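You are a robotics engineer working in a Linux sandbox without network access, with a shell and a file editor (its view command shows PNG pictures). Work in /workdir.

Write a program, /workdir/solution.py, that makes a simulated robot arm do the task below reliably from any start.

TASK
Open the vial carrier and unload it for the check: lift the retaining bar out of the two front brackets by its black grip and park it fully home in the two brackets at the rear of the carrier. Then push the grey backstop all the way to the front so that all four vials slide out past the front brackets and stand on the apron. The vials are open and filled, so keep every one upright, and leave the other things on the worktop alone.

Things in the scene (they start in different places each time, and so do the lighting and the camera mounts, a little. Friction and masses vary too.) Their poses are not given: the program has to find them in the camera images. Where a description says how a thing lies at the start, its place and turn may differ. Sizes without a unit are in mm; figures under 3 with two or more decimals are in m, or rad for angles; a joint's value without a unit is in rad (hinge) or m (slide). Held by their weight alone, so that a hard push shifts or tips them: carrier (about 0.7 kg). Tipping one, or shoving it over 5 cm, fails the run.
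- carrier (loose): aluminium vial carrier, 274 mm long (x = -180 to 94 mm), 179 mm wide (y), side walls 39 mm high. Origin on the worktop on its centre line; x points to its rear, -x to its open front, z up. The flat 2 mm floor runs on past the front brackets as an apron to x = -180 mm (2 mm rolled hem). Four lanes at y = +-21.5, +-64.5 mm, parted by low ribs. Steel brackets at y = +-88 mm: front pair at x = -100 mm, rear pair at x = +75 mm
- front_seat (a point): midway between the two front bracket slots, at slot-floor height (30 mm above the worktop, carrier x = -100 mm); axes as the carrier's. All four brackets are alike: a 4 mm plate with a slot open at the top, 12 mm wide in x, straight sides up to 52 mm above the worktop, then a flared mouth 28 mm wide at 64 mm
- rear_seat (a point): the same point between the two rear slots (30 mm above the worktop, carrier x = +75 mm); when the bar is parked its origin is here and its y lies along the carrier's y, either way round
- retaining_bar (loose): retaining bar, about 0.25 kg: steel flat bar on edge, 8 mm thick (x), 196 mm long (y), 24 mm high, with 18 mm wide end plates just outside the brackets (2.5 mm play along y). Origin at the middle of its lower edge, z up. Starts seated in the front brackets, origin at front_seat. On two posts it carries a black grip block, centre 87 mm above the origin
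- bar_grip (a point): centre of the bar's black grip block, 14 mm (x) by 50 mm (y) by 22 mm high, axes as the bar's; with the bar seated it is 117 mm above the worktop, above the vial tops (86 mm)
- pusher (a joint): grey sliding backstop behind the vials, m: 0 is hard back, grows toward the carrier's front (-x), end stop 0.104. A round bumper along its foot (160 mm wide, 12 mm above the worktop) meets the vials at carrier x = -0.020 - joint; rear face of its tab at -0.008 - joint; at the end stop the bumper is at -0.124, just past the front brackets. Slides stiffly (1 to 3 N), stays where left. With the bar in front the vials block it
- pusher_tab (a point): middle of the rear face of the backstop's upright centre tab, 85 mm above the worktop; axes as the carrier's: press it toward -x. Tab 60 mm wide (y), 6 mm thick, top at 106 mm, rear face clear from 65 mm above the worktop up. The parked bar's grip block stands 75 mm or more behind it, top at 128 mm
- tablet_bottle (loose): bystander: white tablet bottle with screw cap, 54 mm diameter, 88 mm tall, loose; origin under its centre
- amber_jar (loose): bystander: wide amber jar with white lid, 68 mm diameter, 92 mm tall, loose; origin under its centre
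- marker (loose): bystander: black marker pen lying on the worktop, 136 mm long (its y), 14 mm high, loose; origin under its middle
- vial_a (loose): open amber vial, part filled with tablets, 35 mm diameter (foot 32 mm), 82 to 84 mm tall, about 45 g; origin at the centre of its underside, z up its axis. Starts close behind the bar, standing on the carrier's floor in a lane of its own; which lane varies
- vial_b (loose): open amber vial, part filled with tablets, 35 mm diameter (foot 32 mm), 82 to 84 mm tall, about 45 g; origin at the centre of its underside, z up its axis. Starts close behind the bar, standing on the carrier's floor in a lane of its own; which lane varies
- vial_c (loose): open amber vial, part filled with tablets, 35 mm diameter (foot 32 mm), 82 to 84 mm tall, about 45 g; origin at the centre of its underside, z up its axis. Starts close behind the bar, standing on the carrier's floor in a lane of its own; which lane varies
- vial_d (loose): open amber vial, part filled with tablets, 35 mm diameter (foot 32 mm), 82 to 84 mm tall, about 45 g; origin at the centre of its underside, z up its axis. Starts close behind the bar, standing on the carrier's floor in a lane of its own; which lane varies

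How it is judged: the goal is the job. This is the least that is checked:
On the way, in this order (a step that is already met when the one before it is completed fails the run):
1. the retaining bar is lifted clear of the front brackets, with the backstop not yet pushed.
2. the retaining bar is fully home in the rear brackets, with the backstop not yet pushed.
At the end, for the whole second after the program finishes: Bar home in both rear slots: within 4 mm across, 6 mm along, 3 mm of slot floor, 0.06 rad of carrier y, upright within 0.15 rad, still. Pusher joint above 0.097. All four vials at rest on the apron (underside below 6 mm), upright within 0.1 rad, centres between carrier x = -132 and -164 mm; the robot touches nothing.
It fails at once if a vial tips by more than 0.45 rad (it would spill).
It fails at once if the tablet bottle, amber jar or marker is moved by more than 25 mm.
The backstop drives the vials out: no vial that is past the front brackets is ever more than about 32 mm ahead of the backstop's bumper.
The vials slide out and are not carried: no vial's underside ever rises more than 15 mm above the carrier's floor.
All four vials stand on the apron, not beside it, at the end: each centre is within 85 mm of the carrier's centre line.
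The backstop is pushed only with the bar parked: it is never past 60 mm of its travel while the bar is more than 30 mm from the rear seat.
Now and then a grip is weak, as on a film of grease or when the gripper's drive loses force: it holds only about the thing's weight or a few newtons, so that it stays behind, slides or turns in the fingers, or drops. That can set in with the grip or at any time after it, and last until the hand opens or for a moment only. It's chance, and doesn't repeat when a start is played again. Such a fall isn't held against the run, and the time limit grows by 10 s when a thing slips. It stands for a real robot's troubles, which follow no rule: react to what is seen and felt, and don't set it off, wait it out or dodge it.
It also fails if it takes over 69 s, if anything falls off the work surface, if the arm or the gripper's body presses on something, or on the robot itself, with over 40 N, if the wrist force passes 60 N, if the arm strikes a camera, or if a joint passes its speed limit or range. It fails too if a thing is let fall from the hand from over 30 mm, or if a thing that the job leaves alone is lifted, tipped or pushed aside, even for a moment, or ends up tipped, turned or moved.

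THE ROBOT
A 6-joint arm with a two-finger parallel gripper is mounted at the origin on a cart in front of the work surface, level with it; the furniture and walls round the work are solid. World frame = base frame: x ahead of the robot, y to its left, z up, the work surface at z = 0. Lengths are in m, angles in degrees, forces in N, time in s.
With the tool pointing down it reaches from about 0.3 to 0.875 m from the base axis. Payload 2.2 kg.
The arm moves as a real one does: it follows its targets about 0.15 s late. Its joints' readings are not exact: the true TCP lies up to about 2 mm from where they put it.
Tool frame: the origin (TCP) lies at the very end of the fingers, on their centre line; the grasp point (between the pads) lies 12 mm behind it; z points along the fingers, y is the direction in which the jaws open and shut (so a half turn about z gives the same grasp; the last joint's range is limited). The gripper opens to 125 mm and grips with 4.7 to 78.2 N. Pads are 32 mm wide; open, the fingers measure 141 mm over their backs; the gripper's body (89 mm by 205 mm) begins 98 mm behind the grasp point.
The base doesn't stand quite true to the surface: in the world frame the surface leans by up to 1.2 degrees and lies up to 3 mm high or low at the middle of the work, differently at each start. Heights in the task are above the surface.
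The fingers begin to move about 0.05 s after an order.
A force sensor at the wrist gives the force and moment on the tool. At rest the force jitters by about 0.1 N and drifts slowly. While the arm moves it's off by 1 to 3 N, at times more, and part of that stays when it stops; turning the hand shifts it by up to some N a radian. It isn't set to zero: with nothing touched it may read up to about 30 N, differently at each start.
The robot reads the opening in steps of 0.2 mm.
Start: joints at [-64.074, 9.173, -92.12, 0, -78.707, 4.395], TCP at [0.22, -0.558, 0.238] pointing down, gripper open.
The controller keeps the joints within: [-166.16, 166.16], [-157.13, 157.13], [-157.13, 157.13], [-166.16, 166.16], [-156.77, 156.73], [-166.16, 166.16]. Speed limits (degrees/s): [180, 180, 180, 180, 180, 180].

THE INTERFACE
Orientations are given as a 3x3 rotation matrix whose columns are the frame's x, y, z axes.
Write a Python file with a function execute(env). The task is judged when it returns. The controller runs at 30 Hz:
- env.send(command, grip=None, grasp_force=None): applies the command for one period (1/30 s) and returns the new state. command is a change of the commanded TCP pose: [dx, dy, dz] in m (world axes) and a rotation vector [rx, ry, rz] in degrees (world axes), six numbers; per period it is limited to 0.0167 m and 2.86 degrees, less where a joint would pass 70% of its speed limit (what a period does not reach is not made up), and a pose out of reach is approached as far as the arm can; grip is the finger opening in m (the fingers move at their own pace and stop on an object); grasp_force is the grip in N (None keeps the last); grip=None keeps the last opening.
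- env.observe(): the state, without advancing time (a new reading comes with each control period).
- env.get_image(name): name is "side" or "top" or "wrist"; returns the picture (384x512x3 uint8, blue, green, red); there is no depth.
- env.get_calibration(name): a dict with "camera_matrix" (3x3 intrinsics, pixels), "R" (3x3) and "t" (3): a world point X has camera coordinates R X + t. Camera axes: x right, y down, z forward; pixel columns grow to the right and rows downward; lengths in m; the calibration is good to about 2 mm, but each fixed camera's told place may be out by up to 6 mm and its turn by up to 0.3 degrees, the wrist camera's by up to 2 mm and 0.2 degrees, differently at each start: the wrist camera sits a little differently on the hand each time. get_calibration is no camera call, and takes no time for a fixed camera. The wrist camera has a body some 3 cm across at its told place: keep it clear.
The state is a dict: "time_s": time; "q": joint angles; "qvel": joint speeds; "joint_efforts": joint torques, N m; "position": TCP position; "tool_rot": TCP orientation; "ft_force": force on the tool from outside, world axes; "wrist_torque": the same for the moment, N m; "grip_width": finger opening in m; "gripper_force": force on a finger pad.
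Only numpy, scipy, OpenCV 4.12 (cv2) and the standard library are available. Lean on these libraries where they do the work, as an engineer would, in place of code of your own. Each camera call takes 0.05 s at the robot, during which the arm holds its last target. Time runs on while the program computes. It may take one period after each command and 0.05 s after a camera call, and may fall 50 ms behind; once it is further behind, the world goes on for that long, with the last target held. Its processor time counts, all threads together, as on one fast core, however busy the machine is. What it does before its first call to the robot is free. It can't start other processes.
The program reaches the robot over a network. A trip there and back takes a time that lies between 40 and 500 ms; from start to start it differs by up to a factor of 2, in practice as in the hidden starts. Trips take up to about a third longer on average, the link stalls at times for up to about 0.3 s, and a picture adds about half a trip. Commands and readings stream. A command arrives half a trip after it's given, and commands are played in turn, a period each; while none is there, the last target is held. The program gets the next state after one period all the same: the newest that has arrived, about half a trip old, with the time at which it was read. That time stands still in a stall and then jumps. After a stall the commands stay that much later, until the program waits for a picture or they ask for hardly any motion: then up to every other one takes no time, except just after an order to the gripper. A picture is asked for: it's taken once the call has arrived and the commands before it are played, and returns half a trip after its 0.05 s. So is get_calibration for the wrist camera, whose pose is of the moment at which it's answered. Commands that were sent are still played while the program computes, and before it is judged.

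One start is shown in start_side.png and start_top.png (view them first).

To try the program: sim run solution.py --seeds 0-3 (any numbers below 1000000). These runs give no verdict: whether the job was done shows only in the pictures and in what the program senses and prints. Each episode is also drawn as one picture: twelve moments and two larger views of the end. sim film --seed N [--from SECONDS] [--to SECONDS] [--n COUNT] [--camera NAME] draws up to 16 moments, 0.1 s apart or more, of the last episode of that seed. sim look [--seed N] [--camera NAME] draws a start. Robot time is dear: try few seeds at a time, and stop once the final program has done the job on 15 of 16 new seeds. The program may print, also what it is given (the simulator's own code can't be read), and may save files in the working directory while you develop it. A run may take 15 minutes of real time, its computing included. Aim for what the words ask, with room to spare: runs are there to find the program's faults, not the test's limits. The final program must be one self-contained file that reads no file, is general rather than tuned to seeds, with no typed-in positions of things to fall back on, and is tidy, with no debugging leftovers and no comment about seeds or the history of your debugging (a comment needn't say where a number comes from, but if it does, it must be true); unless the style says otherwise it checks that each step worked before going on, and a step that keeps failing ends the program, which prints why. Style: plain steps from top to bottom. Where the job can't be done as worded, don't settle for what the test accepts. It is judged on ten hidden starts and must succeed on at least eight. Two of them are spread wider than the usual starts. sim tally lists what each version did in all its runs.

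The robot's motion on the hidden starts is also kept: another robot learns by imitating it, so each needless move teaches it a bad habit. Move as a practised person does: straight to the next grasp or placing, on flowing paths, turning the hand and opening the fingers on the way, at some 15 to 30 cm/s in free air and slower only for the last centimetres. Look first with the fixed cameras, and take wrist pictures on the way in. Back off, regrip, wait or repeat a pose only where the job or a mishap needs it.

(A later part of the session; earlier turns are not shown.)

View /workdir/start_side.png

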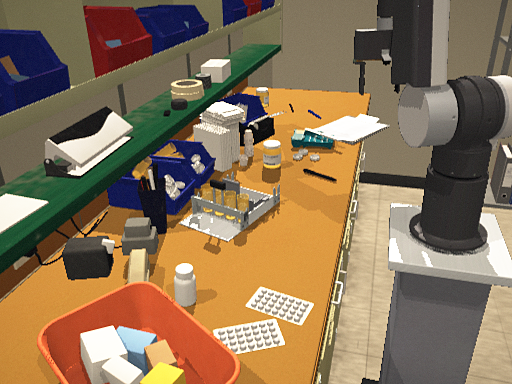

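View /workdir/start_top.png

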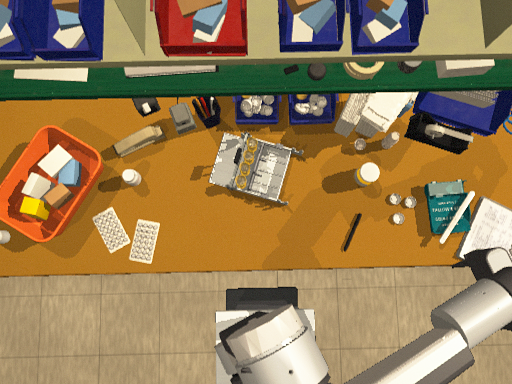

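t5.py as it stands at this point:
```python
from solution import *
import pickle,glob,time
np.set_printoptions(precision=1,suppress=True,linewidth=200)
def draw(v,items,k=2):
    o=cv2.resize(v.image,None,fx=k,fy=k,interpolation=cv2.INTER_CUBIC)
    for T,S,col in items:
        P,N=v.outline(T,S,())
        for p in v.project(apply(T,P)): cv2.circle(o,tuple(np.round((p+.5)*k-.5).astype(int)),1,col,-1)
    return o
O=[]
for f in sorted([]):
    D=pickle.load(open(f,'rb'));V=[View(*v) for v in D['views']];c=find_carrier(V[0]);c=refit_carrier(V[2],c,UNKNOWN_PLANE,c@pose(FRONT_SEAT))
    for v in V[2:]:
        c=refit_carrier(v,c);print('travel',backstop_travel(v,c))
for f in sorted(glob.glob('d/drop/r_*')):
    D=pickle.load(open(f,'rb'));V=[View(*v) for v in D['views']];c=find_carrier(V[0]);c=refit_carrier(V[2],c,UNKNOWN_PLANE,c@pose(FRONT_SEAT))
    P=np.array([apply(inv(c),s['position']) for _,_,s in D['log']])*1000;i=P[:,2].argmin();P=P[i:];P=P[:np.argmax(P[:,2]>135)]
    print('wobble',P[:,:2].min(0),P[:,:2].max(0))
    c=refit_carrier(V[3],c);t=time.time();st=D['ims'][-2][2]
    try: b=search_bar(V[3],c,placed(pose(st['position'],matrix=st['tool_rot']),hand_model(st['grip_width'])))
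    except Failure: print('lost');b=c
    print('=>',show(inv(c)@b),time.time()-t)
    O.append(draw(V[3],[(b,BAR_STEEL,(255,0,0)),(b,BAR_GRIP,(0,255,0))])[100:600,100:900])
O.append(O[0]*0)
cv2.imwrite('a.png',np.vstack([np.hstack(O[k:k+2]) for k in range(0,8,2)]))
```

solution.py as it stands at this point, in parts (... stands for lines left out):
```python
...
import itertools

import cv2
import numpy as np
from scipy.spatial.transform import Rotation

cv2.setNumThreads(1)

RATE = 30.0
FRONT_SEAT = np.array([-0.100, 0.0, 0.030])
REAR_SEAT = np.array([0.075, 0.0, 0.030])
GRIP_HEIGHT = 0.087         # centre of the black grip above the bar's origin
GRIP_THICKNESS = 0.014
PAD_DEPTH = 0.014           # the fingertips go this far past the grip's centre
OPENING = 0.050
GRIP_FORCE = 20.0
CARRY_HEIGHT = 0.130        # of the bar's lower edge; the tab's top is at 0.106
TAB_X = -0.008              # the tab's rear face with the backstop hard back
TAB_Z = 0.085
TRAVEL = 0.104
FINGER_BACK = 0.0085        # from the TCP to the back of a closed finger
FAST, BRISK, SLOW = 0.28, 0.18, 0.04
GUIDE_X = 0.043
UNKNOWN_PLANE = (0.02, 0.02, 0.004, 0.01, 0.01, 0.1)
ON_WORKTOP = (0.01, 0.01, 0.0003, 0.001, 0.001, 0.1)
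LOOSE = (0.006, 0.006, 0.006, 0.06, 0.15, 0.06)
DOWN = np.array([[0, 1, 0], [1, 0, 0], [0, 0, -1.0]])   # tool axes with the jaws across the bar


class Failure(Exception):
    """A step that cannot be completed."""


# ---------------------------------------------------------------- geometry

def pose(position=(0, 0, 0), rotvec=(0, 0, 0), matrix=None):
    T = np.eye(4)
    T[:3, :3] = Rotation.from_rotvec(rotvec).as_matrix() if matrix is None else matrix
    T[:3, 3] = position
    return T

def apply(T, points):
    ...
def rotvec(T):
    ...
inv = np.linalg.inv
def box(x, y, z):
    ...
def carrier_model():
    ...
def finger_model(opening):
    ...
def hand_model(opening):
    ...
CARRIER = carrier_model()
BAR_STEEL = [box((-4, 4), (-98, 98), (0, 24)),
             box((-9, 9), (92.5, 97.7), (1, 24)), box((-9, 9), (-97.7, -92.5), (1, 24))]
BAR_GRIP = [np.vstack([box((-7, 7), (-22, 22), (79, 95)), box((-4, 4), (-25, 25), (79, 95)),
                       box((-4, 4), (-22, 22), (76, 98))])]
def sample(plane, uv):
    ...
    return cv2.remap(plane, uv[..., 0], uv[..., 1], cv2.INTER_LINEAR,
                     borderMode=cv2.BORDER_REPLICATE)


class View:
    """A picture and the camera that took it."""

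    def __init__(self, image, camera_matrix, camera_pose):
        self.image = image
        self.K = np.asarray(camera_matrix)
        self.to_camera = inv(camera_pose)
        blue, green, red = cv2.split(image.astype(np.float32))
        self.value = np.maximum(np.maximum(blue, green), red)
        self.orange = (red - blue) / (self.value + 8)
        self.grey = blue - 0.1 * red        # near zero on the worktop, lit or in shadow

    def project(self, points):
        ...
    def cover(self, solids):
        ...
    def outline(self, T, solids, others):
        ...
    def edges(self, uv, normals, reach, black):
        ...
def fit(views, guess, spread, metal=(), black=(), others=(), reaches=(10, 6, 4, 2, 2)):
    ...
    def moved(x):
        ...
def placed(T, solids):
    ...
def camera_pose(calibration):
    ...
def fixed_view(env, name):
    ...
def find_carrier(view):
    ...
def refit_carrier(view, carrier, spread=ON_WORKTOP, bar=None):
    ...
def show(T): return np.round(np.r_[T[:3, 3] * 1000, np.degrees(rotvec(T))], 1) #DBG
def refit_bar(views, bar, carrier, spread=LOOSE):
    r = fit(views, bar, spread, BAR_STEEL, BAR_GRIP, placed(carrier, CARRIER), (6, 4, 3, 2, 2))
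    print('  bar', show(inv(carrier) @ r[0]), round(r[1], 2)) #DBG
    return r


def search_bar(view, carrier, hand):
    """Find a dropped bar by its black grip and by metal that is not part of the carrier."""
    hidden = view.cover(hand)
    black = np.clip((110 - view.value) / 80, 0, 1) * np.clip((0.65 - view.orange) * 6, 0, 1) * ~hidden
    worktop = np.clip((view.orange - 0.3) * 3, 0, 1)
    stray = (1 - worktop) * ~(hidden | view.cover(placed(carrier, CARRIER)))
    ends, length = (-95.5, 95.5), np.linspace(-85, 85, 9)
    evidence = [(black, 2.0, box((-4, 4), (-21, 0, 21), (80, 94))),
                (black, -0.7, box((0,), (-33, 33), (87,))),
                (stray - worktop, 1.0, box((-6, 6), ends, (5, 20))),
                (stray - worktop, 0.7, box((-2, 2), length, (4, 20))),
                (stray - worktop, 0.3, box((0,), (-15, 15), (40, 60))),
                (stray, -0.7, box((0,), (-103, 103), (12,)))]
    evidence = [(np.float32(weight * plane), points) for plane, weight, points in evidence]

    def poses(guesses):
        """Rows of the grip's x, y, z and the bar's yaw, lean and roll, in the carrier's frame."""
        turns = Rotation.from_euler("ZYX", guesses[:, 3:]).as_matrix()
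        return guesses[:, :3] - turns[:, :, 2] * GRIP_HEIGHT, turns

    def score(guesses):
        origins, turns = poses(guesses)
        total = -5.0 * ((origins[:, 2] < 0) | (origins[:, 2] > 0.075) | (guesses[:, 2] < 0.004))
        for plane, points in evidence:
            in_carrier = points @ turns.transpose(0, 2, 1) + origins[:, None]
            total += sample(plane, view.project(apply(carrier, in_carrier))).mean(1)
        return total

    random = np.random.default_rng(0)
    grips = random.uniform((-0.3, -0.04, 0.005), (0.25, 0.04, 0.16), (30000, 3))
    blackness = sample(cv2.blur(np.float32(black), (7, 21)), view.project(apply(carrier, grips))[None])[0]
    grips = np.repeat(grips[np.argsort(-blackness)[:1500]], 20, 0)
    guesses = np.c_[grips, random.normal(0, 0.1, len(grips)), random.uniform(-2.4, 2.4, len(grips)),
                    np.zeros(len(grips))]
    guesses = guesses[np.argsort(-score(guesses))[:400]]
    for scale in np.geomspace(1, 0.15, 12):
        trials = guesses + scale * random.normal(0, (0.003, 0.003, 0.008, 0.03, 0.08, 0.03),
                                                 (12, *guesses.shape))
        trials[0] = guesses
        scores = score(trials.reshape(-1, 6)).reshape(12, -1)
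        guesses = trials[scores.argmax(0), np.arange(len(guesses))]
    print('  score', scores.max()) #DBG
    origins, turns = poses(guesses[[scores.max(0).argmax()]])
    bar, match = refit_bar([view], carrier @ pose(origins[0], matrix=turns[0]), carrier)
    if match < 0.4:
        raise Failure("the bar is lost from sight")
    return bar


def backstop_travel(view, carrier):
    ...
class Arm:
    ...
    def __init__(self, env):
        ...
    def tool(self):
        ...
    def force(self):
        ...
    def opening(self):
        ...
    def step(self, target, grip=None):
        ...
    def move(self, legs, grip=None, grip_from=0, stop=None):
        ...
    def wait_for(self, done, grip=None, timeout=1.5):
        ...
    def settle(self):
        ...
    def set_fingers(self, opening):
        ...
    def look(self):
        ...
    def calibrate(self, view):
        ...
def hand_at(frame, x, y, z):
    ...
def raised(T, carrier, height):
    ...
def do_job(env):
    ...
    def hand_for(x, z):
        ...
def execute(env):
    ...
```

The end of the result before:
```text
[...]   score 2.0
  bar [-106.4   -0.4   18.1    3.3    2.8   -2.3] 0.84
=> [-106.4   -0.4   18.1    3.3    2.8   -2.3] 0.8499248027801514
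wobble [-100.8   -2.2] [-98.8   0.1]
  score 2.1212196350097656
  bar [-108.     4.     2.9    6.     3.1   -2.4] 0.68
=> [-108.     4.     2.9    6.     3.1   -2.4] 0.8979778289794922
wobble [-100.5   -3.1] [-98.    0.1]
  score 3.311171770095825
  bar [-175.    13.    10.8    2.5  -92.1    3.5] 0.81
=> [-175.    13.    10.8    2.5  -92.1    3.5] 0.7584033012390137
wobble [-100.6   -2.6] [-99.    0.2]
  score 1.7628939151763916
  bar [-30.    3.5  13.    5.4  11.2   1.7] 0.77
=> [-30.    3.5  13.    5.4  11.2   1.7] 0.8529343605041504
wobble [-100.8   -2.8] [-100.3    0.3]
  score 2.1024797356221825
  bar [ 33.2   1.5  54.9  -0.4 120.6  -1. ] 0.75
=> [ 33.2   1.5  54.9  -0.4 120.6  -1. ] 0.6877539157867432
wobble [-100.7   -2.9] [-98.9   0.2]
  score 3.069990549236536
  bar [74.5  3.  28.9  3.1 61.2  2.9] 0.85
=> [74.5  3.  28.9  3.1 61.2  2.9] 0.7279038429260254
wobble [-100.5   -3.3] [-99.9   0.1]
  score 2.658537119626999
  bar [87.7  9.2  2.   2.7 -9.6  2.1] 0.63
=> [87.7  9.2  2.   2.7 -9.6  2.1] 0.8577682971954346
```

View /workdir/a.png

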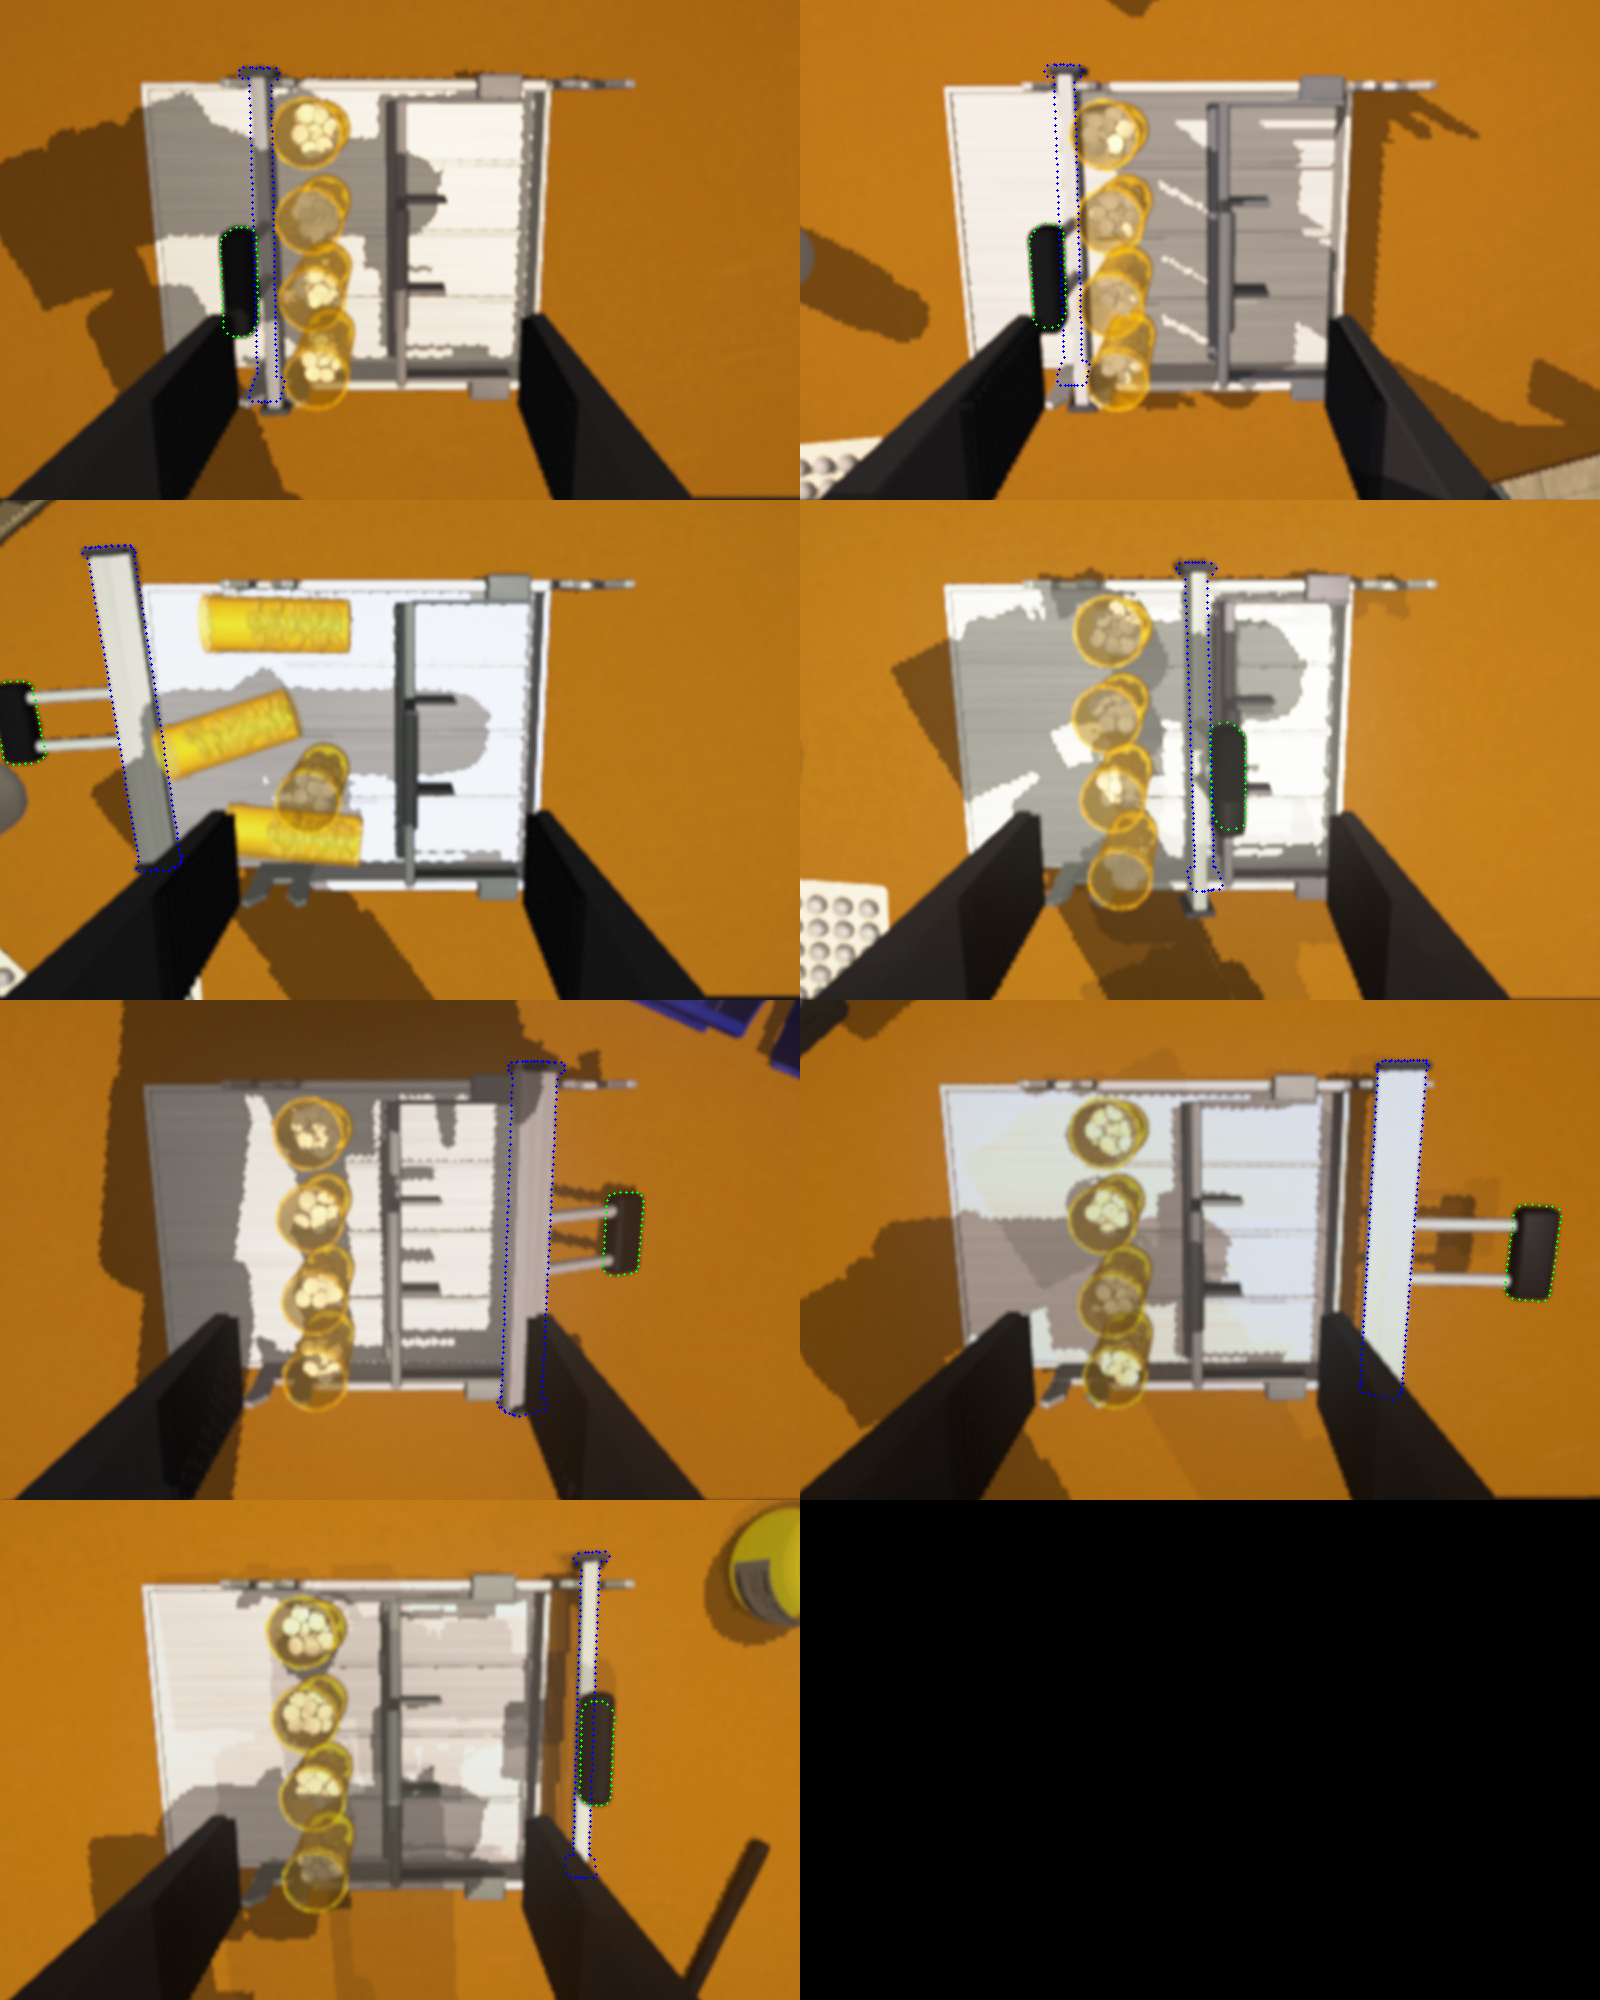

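```bash
cd /workdir; python3 - <<'E'
s=open('solution.py').read()
# constants
a=s.index('RATE = 30.0'); b=s.index('class Failure')
s=s[:a]+'''RATE = 30.0
FRONT_SEAT = np.array([-0.100, 0.0, 0.030])
REAR_SEAT = np.array([0.075, 0.0, 0.030])
LANES = (-0.0645, -0.0215, 0.0215, 0.0645)
GRIP_HEIGHT = 0.087         # centre of the black grip above the bar's origin
GRIP_THICKNESS, GRIP_LENGTH = 0.014, 0.050
SLOT_TOP = 0.052            # where a slot's straight sides end
TAB_X, TAB_Z = -0.008, 0.085    # the tab's rear face with the backstop hard back
GUIDE_X = 0.043             # middle of the backstop's guide blocks, likewise
TRAVEL = 0.104

CARRY_HEIGHT = 0.135        # of the bar's lower edge; the tab's top is at 0.106
HOVER_HEIGHT = 0.078        # likewise; the brackets' tops are at 0.064
FINGER_BACK = 0.0105        # from the TCP to where a closed finger meets the tab
OPENING = 0.050
FIRM, LIGHT = 20.0, 4.7     # grip forces, N
FAST, BRISK, CAREFUL, CREEP = 0.28, 0.18, 0.07, 0.02    # m/s
DOWN = np.array([[0, 1, 0], [1, 0, 0], [0, 0, -1.0]])   # tool axes with the jaws across the bar

# How far a pose may be from its guess, along and about its own axes
UNKNOWN_PLANE = (0.02, 0.02, 0.004, 0.01, 0.01, 0.1)
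ON_WORKTOP = (0.01, 0.01, 0.0003, 0.001, 0.001, 0.1)
LOOSE = (0.006, 0.006, 0.006, 0.06, 0.15, 0.06)
BETWEEN_PADS = (0.004, 0.0005, 0.006, 0.005, 0.06, 0.005)


'''+s[b:]
s=s.replace('''    def __init__(self, image, camera_matrix, camera_pose):
        self.image = image
''','''    def __init__(self, image, camera_matrix, camera_pose, hand=()):
        self.image = image
        self.hand = hand
''')
a=s.index('def search_bar'); 
s=s[:a]+'''def search_bar(views, carrier):
    """Find a dropped bar by its black grip and by metal that is not part of the carrier."""
    evidence, blackness = [], []
    for view in views:
        seen = ~view.cover(view.hand)
        seen[[0, -1]] = seen[:, [0, -1]] = False
        black = np.clip((110 - view.value) / 80, 0, 1) * np.clip((0.65 - view.orange) * 6, 0, 1) * seen
        worktop = np.clip((view.orange - 0.3) * 3, 0, 1) * seen
        stray = (1 - worktop) * seen * ~view.cover(placed(carrier, CARRIER))
        blackness.append(cv2.blur(black, (7, 21)))
        evidence += [(view, 2.0 * black, box((-4, 4), (-21, 0, 21), (80, 94))),             # grip
                     (view, -0.7 * black, box((0,), (-33, 33), (87,))),                     # beside it
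                     (view, stray - worktop, box((-6, 6), (-95.5, 95.5), (5, 20))),         # end plates
                     (view, -0.7 * stray, box((0,), (-103, 103), (12,))),                   # beyond them
                     (view, 0.7 * (stray - worktop), box((0,), (-80, -40, 0, 40, 80), (4, 20))),
                     (view, 0.3 * (stray - worktop), box((0,), (-15, 15), (40, 60)))]       # posts

    def poses(guesses):
        """A guess is the grip's x, y, z and the bar's yaw, lean and roll, in the carrier's frame."""
        turns = Rotation.from_euler("ZYX", guesses[:, 3:]).as_matrix()
        return guesses[:, :3] - turns[:, :, 2] * GRIP_HEIGHT, turns

    def score(guesses):
        origins, turns = poses(guesses)
        support = np.where((origins[:, 0] > -0.11) & (origins[:, 0] < 0.085), 0.025, 0.0)
        total = -5.0 * ((origins[:, 2] < support) | (origins[:, 2] > 0.09) | (guesses[:, 2] < 0.004))
        for view, plane, points in evidence:
            in_carrier = points @ turns.transpose(0, 2, 1) + origins[:, None]
            total += sample(plane, view.project(apply(carrier, in_carrier))).mean(1)
        return total

    random = np.random.default_rng(0)
    grips = random.uniform((-0.3, -0.04, 0.005), (0.25, 0.04, 0.16), (300, 200, 3))
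    dark = sum(sample(plane, view.project(apply(carrier, grips))) for view, plane in zip(views, blackness))
    grips = np.repeat(grips.reshape(-1, 3)[np.argsort(-dark.ravel())[:1000]], 25, 0)
    count = len(grips)
    guesses = np.c_[grips, random.normal(0, 0.1, count), random.uniform(-2.4, 2.4, count), np.zeros(count)]
    guesses = guesses[np.argsort(-score(guesses))[:300]]
    for scale in np.geomspace(1, 0.15, 14):
        jitter = random.normal(0, (0.003, 0.003, 0.006, 0.03, 0.08, 0.04), (12, *guesses.shape))
        jitter[0] = 0
        trials = guesses + scale * jitter
        scores = score(trials.reshape(-1, 6)).reshape(12, -1)
        guesses = trials[scores.argmax(0), np.arange(len(guesses))]
    print('  score', scores.max()) #DBG
    origins, turns = poses(guesses[[scores.max(0).argmax()]])
    return refit_bar(views, carrier @ pose(origins[0], matrix=turns[0]), carrier)


def bar_in_hand(view, tool, held, carrier, swings):
    """The bar's pose in the tool frame; it can only have slid or turned between the pads."""
    pivot = pose(apply(held, (0, 0, GRIP_HEIGHT)))
    from_pivot = inv(pivot) @ held
    fits = [fit([view], tool @ pivot @ pose(rotvec=(0, swing, 0)), BETWEEN_PADS,
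                placed(from_pivot, BAR_STEEL), placed(from_pivot, BAR_GRIP),
                placed(carrier, CARRIER) + view.hand) for swing in swings]
    seen, match = max(fits, key=lambda result: result[1])
    print('  in hand', show(inv(tool @ pivot) @ seen), round(match, 2)) #DBG
    return inv(tool) @ seen @ from_pivot if match > 0.25 else held


def is_seated(bar, carrier, seat, lean=0.12):
    offset = inv(carrier @ pose(seat)) @ bar
    return (np.all(abs(offset[:3, 3]) < (0.004, 0.004, 0.005))
            and np.all(abs(rotvec(offset)) < (0.05, lean, 0.05)))


def backstop_travel(view, carrier):
    """The pusher joint, from where a guide block stands proud of the side wall."""
    x = np.arange(-0.09, 0.075, 0.0005)
    strip = view.project(apply(carrier, [[(u, y, 0.042) for u in x] for y in (0.0922, 0.093)]))
    template = np.r_[np.ones(12), -np.ones(12), np.zeros(22), -np.ones(12), np.ones(12)]
    response = np.correlate(sample(view.orange, strip).mean(0), template, "same")
    return GUIDE_X - x[40 + response[40:-35].argmax()]


def find_vials(view, carrier):
    """The carrier x of each upright vial, from its bright rim; lanes without one are left out."""
    blue, green, _ = cv2.split(view.image.astype(np.float32))
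    rims = cv2.morphologyEx(green - blue, cv2.MORPH_TOPHAT, np.ones((7, 7)))
    angles = np.linspace(0, 2 * np.pi, 32, endpoint=False)
    circle = 0.0168 * np.c_[np.cos(angles), np.sin(angles), 0 * angles]
    found = []
    for lane in LANES:
        centres = box(range(-170, -55), range(-8, 9), (85,)) + (0, lane, 0)
        along_rim = sample(rims, view.project(apply(carrier, centres[:, None] + circle)))
        scores = np.percentile(along_rim, 35, axis=1)
        print('   vial', centres[scores.argmax()] * 1000, scores.max().round(1)) #DBG
        if scores.max() > 8:
            found.append(centres[scores.argmax(), 0])
    return np.array(found)


# ---------------------------------------------------------------- the arm

class Arm:
    """Streams smooth paths to the controller and takes wrist pictures."""

    def __init__(self, env):
        self.env = env
        calibration = env.get_calibration("wrist")
        self.state = env.observe()
        self.target = self.tool()
        self.grip_force = FIRM
        self.K = calibration["camera_matrix"]
        self.mount = inv(self.tool()) @ camera_pose(calibration)

    def tool(self):
        return pose(self.state["position"], matrix=self.state["tool_rot"])

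    def opening(self):
        return self.state["grip_width"]

    def feels(self, direction, limit):
        """A test for the wrist force along a direction growing by limit from its present value."""
        before = np.array(self.state["ft_force"])
        return lambda: (self.state["ft_force"] - before) @ direction > limit

    def step(self, target, grip=None):
        command = np.r_[target[:3, 3] - self.target[:3, 3],
                        np.degrees(rotvec(target @ inv(self.target)))]
        self.state = self.env.send(command, grip=grip, grasp_force=self.grip_force)
        self.target = target

    def move(self, legs, grip=None, grip_from=0, stop=None):
        """Follow (pose, speed) legs with rounded corners; False if stop() cut the move short.

        The grip order is given from the start of leg number grip_from.
        """
        start = self.target
        knots, times = [np.r_[start[:3, 3], 0, 0, 0]], [0.0]
        for goal, speed in legs:
            knots.append(np.r_[goal[:3, 3], rotvec(goal @ inv(start))])
            shift, turn = np.linalg.norm((knots[-1] - knots[-2]).reshape(2, 3), axis=1)
            times.append(times[-1] + max(shift / speed, turn / TURN_RATE, 1e-3))
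        window = np.hanning(13)[1:-1]
        ticks = np.arange(1 - len(window), times[-1] * RATE + len(window)) / RATE
        path = [np.convolve(np.interp(ticks, times, axis), window / window.sum(), "valid")
                for axis in np.transpose(knots)]
        for tick, point in enumerate(np.transpose(path)[1:]):
            turn = Rotation.from_rotvec(point[3:]).as_matrix()
            due = max(tick - len(window) // 2, 0) / RATE >= times[grip_from]
            self.step(pose(point[:3], matrix=turn @ start[:3, :3]), grip if due else None)
            if stop and stop():
                return False
        return True

    def ease_off(self):
        """After a contact, draw the target back to where the hand really is."""
        goal = self.tool()[:3, 3]
        for point in np.linspace(self.target[:3, 3], goal, 4)[1:]:
            self.step(pose(point, matrix=self.target[:3, :3]))

    def wait_for(self, done, grip=None, timeout=1.5):
        """Hold still until done() accepts a state read 0.1 s before the newest one."""
        history = [self.state]
        for _ in range(int(timeout * RATE)):
            self.step(self.target, grip)
            earlier = [s for s in history if s["time_s"] < self.state["time_s"] - 0.09]
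            if earlier and done(earlier[-1]):
                return
            history.append(self.state)

    def settle(self):
        self.wait_for(lambda s: np.linalg.norm(s["position"] - self.state["position"]) < 0.0012
                      and np.linalg.norm(self.target[:3, 3] - self.state["position"]) < 0.015)

    def close_fingers(self, opening):
        before = self.opening()
        self.wait_for(lambda s: s["grip_width"] - self.opening() < 0.0005
                      and self.opening() < before - 0.002, opening)

    def open_fingers(self, opening):
        self.wait_for(lambda _: self.opening() > opening - 0.012, opening)

    def view(self, image):
        return View(image, self.K, self.tool() @ self.mount,
                    placed(self.tool(), hand_model(self.opening())))

    def look(self):
        self.settle()
        image = self.env.get_image("wrist")
        self.state = self.env.observe()
        return self.view(image)

    def calibrate(self, view):
        """At rest in free air: correct the tracked target, and the camera mount by the fingers."""
        self.target = self.tool()
        seen, match = fit([view], self.target, (0.003, 0.003, 0.001, 0.003, 0.003, 0.003),
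                          black=finger_model(self.opening()), reaches=(6, 4, 2, 2))
        print('  fingers', show(inv(self.target) @ seen), match) #DBG
        if match > 0.2:
            self.mount = pose((0, -(inv(self.target) @ seen)[1, 3], 0)) @ self.mount
        return self.view(view.image)


def hand_at(frame, x, y, z):
    return frame @ pose((x, y, z), matrix=DOWN)


def raised(T, carrier, height):
    return pose(carrier[:3, 2] * height) @ T


def in_frame(frame, T):
    """The position of T in a frame."""
    return (inv(frame) @ T)[:3, 3]


# ---------------------------------------------------------------- the steps

def locate_bar(arm, view, carrier):
    """The carrier and the bar: in a pair of slots, or else sought from a second viewpoint too."""
    for seat in (FRONT_SEAT, REAR_SEAT):
        guess = carrier @ pose(seat)
        refitted = refit_carrier(view, carrier, bar=guess)
        bar, match = refit_bar([view], refitted @ pose(seat), refitted)
        if match > 0.6 and is_seated(bar, refitted, seat, lean=0.25):
            return refitted, bar
    print("The bar is in neither pair of slots; looking for it.")
    x = 0.03 if in_frame(carrier, arm.target)[0] < -0.04 else -0.08
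    arm.move([(raised(arm.target, carrier, 0.04), BRISK), (hand_at(carrier, x, -0.05, 0.24), BRISK)], 0.08)
    second = arm.look()
    carrier = refit_carrier(second, refitted)
    bar, match = search_bar([view, second], carrier)
    if match < 0.4:
        raise Failure("the bar is lost from sight")
    return carrier, bar


def take_standing_bar(arm, carrier, bar):
    """Grasp the grip's flat sides; returns the bar's pose in the hand, or None on a miss."""
    depth = 0.011
    if is_seated(bar, carrier, FRONT_SEAT, lean=0.25):
        bar = carrier @ pose(FRONT_SEAT + (0, in_frame(carrier, bar)[1], 0))
        depth = 0.018
    grasp = hand_at(bar, 0, 0, GRIP_HEIGHT - depth)
    return inv(grasp) @ bar if grasp_from_above(arm, carrier, grasp, GRIP_THICKNESS) else None


def take_fallen_bar(arm, carrier, bar):
    """Pinch the grip's ends lightly and swing the bar upright about its lower edge."""
    across = np.cross(bar[:3, 1], carrier[:3, 2])
    across /= np.linalg.norm(across)
    upright = pose(bar[:3, 3], matrix=np.c_[across, np.cross(carrier[:3, 2], across), carrier[:3, 2]])
    lean = rotvec(inv(upright) @ bar)[1]
    side = np.sign(across[:2] @ bar[:2, 3])     # camera away from the base: the wrist turns least
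    axes = np.diag([side, -side, -1])
    centre = apply(bar, (0, 0, GRIP_HEIGHT))
    depth = min(0.012, apply(inv(carrier), centre)[2] - 0.003)

    def hand_for(angle, slack):
        return upright @ pose((GRIP_HEIGHT * np.sin(angle), 0, GRIP_HEIGHT * np.cos(angle) - depth + slack),
                              matrix=axes)

    arm.grip_force = LIGHT
    caught = grasp_from_above(arm, carrier, hand_for(lean, 0), GRIP_LENGTH)
    if caught:
        arm.move([(hand_for(lean * (1 - part), 0.008 * part), 0.12) for part in np.linspace(0.2, 1, 5)]
                 + [(hand_for(0, 0.02), CAREFUL)])
    arm.grip_force = FIRM
    return inv(hand_for(0, 0)) @ upright if caught else None


def grasp_from_above(arm, carrier, grasp, width):
    near = grasp @ pose((0, 0, -0.035))
    legs = [(near, BRISK), (grasp, 0.1)]
    here, there = in_frame(carrier, arm.target), in_frame(carrier, near)
    if np.linalg.norm((here - there)[:2]) > 0.03:
        legs.insert(0, (raised(near, carrier, max(0.18 - there[2], 0.01)), BRISK))
    if not arm.move(legs, width + 0.036, stop=arm.feels(carrier[:3, 2], 12)):
        arm.ease_off()
        return False
    arm.close_fingers(width - SQUEEZE)
    print('  grasp', arm.opening(), arm.state['gripper_force']) #DBG
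    return abs(arm.opening() - width) < 0.0015


def park_bar(arm, carrier, bar):
    """One try at taking the bar to the rear slots; returns the carrier's pose and any trouble."""
    fallen = bar[:3, 2] @ carrier[:3, 2] < np.cos(np.radians(35))
    held = (take_fallen_bar if fallen else take_standing_bar)(arm, carrier, bar)
    if held is None:
        return carrier, "the grasp missed"
    width = GRIP_LENGTH if fallen else GRIP_THICKNESS

    def lost():
        return arm.opening() < width - SQUEEZE / 2

    def hand_for(x, z):
        return carrier @ pose((x, 0, z)) @ inv(held)

    # Straight up, over the vials and the tab, and down to just above the rear brackets
    rear = REAR_SEAT[0]
    x, _, z = in_frame(carrier, arm.target @ held)
    height = CARRY_HEIGHT if x < 0.04 else max(HOVER_HEIGHT + 0.02, z + 0.02)
    legs = [(raised(arm.target, carrier, 0.015), 0.1), (raised(arm.target, carrier, height - z), BRISK)]
    if x < 0.04:
        legs += [(hand_for(rear - 0.02, height), FAST), (hand_for(rear, height - 0.02), BRISK)]
    else:
        legs += [(hand_for(rear, height), BRISK)]
    if not arm.move(legs + [(hand_for(rear, HOVER_HEIGHT), BRISK)], stop=lost):
        return carrier, "the bar slipped out"

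    # Line it up by eye and lower it until the slot floors are felt
    swings = np.linspace(-0.5, 0.5, 11) if fallen else [0.0]
    for _ in range(4):
        view = arm.look()
        if lost():
            return carrier, "the bar slipped out"
        carrier = refit_carrier(view, carrier, bar=arm.tool() @ held)
        seen = bar_in_hand(view, arm.tool(), held, carrier, swings)
        slip, swings = inv(held) @ seen, [0.0]
        if np.linalg.norm(slip[:3, 3]) > 0.004 or np.linalg.norm(rotvec(slip)) > 0.05:
            print("The bar has shifted in the fingers; lining it up again.")
            held = seen
            arm.move([(hand_for(rear, HOVER_HEIGHT), CAREFUL)], stop=lost)
            continue
        held = held @ pose((0, apply(slip, (0, 0, 0.012))[1], 0))
        touched = arm.feels(carrier[:3, 2], 5)
        legs = [(hand_for(rear, HOVER_HEIGHT - 0.008), CAREFUL),
                (hand_for(rear, REAR_SEAT[2] + 0.004), CAREFUL), (hand_for(rear, REAR_SEAT[2] - 0.005), CREEP)]
        if not arm.move(legs, stop=lambda: touched() or lost()):
            arm.ease_off()
        print('  seat', show(inv(carrier) @ arm.tool() @ held), touched()) #DBG
        if lost():
            return carrier, "the bar slipped out"
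        if in_frame(carrier, arm.tool() @ held)[2] < SLOT_TOP - 0.004:
            return carrier, None
        print("The bar caught on a bracket; lifting it to try again.")
        arm.move([(hand_for(rear, HOVER_HEIGHT), CAREFUL)], stop=lost)
    raise Failure("the bar will not go into the rear slots")


def let_go(arm, carrier, parked):
    """Open the hand and rise to a viewpoint; with the bar parked, that is on the way to the tab."""
    arm.open_fingers(0.075 if arm.opening() > 0.045 else OPENING)
    clear = arm.target @ pose((0, 0, -0.05))
    x, _, z = in_frame(carrier, clear)
    if parked:
        arm.move([(clear, BRISK), (hand_at(carrier, 0.02, 0, 0.15), BRISK)], 0.0, grip_from=1)
    else:
        above = raised(clear, carrier, 0.19 - z)
        legs = [(clear, BRISK), (above, BRISK)] if z < 0.19 else []
        arm.move(legs + [(hand_at(carrier, np.clip(x, -0.095, 0.03), 0, 0.19), BRISK)], OPENING, len(legs))


def push_backstop(arm, carrier, travel):
    """Push the tab to its end stop with the back of the closed fingers, and draw back."""
    start, end = TAB_X + FINGER_BACK - travel, TAB_X + FINGER_BACK - TRAVEL
    behind = min(start + 0.015, 0.02)
    here = in_frame(carrier, arm.target)
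    legs = [(hand_at(carrier, behind, 0, TAB_Z + 0.003), BRISK),
            (hand_at(carrier, min(end + 0.005, start), 0, TAB_Z), CAREFUL), (hand_at(carrier, end, 0, TAB_Z), CREEP)]
    if abs(here[0] - behind) > 0.04 or here[2] > 0.17:
        legs.insert(0, (hand_at(carrier, behind, 0, 0.15), BRISK))
    blocked = [arm.feels(carrier[:3, axis], 15) for axis in (0, 2)]
    if arm.move(legs, 0.0, stop=lambda: any(test() for test in blocked)):
        arm.settle()
    else:
        arm.ease_off()
    x = in_frame(carrier, arm.target)[0]
    arm.move([(hand_at(carrier, x + 0.008, 0, TAB_Z + 0.005), CAREFUL),
              (hand_at(carrier, x + 0.025, 0, 0.15), BRISK)])


def do_job(env):
    arm = Arm(env)

    # 1. Find the carrier from above, and look closer on the way to the grip
    carrier = find_carrier(fixed_view(env, "top"))
    arm.move([(hand_at(carrier, -0.05, 0, 0.21), FAST), (hand_at(carrier, -0.095, 0, 0.16), BRISK)], OPENING)
    view = arm.calibrate(arm.look())
    carrier = refit_carrier(view, carrier, UNKNOWN_PLANE, carrier @ pose(FRONT_SEAT))
    carrier, bar = locate_bar(arm, view, carrier)

    # 2. Park the bar in the rear brackets
    for _ in range(4):
        carrier, trouble = park_bar(arm, carrier, bar)
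        if trouble:
            print(f"At {arm.state['time_s']:.1f} s {trouble}.")
        let_go(arm, carrier, parked=not trouble)
        view = arm.look()
        carrier, bar = locate_bar(arm, view, carrier)
        if is_seated(bar, carrier, REAR_SEAT):
            break
    else:
        raise Failure("the bar is still not home in the rear brackets")
    if len(find_vials(view, carrier)) < 4:
        raise Failure("a vial is not standing in its lane")

    # 3. Push the backstop to the front
    travel = backstop_travel(view, carrier)
    print('  travel', travel) #DBG
    before = carrier
    for _ in range(3):
        push_backstop(arm, carrier, max(travel, 0))
        view = arm.look()
        carrier = refit_carrier(view, carrier, bar=bar)
        travel = backstop_travel(view, carrier)
        shoved = np.linalg.norm(in_frame(before, carrier))
        if travel > TRAVEL - 0.004:
            break
        if shoved > 0.02:
            raise Failure("the carrier slides instead of the backstop")
    else:
        raise Failure("the backstop does not reach its end stop")

    # 4. Check the result in the last picture
    bar, _ = refit_bar([view], carrier @ pose(REAR_SEAT), carrier)
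    vials = find_vials(view, carrier)
    if not is_seated(bar, carrier, REAR_SEAT):
        raise Failure("the bar has left its seat")
    if np.sum((vials > -0.164) & (vials < -0.132)) < 4:
        raise Failure("not all four vials are seen standing on the apron")
    print(f"Done: bar {np.round((in_frame(carrier, bar) - REAR_SEAT) * 1000, 1)} mm from its seat, "
          f"backstop at {travel * 1000:.0f} mm, vials at x = {np.round(vials * 1000)} mm, "
          f"carrier moved {shoved * 1000:.1f} mm by the push.")


def execute(env):
    try:
        do_job(env)
    except Failure as failure:
        print(f"Stopped: {failure}.")
'''
s=s.replace("OPENING = 0.050\n","OPENING = 0.050\nSQUEEZE = 0.003             # the fingers are told to close this far into what they hold\nTURN_RATE = 1.0             # rad/s\n")
open('solution.py','w').write(s)
s=open('rec.txt').read()
s=s.replace("def _vinit(s,im,K,T):\n    _vi(s,im,K,T); _views.append((im,K,T))","def _vinit(s,im,K,T,hand=()):\n    _vi(s,im,K,T,hand); _views.append((im,K,T,hand))")
open('rec.txt','w').write(s)
E
cat > t6.py <<'E'
from solution import *
import pickle,glob,time
np.set_printoptions(precision=1,suppress=True,linewidth=200)
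for f in sorted(glob.glob('d/old/r_*'))+sorted(glob.glob('d/drop/r_*')):
    D=pickle.load(open(f,'rb'));V=[View(*v) for v in D['views']];c=find_carrier(V[0]);c=refit_carrier(V[2],c,UNKNOWN_PLANE,c@pose(FRONT_SEAT))
    for v in V[4:] if 'old' in f else V[3:4]:
        c=refit_carrier(v,c);t=time.time();find_vials(v,c);print('travel',backstop_travel(v,c),time.time()-t)
E
python3 t6.py | grep -v carrier | paste - - - - -
```

```text
   vial [-71.  -64.5  85. ] 24.9	   vial [-74.  -20.5  85. ] 21.1	   vial [-71.   21.5  85. ] 21.2	   vial [-73.   65.5  85. ] 19.9	travel 0.024499999999999897 0.03940224647521973
   vial [-140.   -64.5   85. ] 28.5	   vial [-139.   -22.5   85. ] 24.5	   vial [-138.    19.5   85. ] 23.6	   vial [-139.    65.5   85. ] 22.2	travel 0.10399999999999997 0.05200028419494629
   vial [-72.  -64.5  85. ] 32.8	   vial [-70.  -20.5  85. ] 21.3	   vial [-71.   20.5  85. ] 26.4	   vial [-71.   65.5  85. ] 20.6	travel 0.01799999999999989 0.03311014175415039
   vial [-139.   -65.5   85. ] 28.0	   vial [-139.   -22.5   85. ] 26.1	   vial [-139.    18.5   85. ] 37.1	   vial [-139.    65.5   85. ] 25.0	travel 0.10399999999999997 0.03384685516357422
   vial [-74.  -63.5  85. ] 28.9	   vial [-71.  -21.5  85. ] 30.7	   vial [-73.   20.5  85. ] 34.5	   vial [-72.   64.5  85. ] 23.3	travel 0.009499999999999884 0.04116368293762207
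   vial [-139.   -63.5   85. ] 32.4	   vial [-139.   -21.5   85. ] 35.3	   vial [-139.    20.5   85. ] 36.7	   vial [-139.    64.5   85. ] 23.8	travel 0.10399999999999997 0.03586983680725098
   vial [-70.  -64.5  85. ] 26.9	   vial [-71.  -20.5  85. ] 22.2	   vial [-71.   21.5  85. ] 26.0	   vial [-70.   63.5  85. ] 27.3	travel 0.014499999999999888 0.03449559211730957
   vial [-71.  -62.5  85. ] 24.7	   vial [-73.  -21.5  85. ] 29.0	   vial [-72.   21.5  85. ] 38.1	   vial [-72.   64.5  85. ] 31.3	travel 0.003499999999999878 0.03545379638671875
   vial [-127.   -61.5   85. ] 1.2	   vial [-73.  -21.5  85. ] 20.4	   vial [-115.    28.5   85. ] 1.1	   vial [-130.    60.5   85. ] 1.6	travel 0.009499999999999884 0.0360407829284668
   vial [-70.  -63.5  85. ] 29.2	   vial [-72.  -20.5  85. ] 24.5	   vial [-73.   21.5  85. ] 34.1	   vial [-71.   64.5  85. ] 34.7	travel 0.000999999999999876 0.037395477294921875
   vial [-73.  -64.5  85. ] 26.5	   vial [-71.  -21.5  85. ] 21.0	   vial [-71.   22.5  85. ] 21.6	   vial [-71.   63.5  85. ] 31.5	travel -0.002500000000000127 0.036839962005615234
   vial [-70.  -63.5  85. ] 25.6	   vial [-71.  -22.5  85. ] 32.0	   vial [-74.   22.5  85. ] 26.9	   vial [-71.   63.5  85. ] 27.7	travel 0.01649999999999989 0.04131197929382324
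   vial [-71.  -65.5  85. ] 36.0	   vial [-71.  -19.5  85. ] 27.8	   vial [-74.   22.5  85. ] 30.7	   vial [-73.   64.5  85. ] 38.8	travel 0.01799999999999989 0.03897285461425781
```

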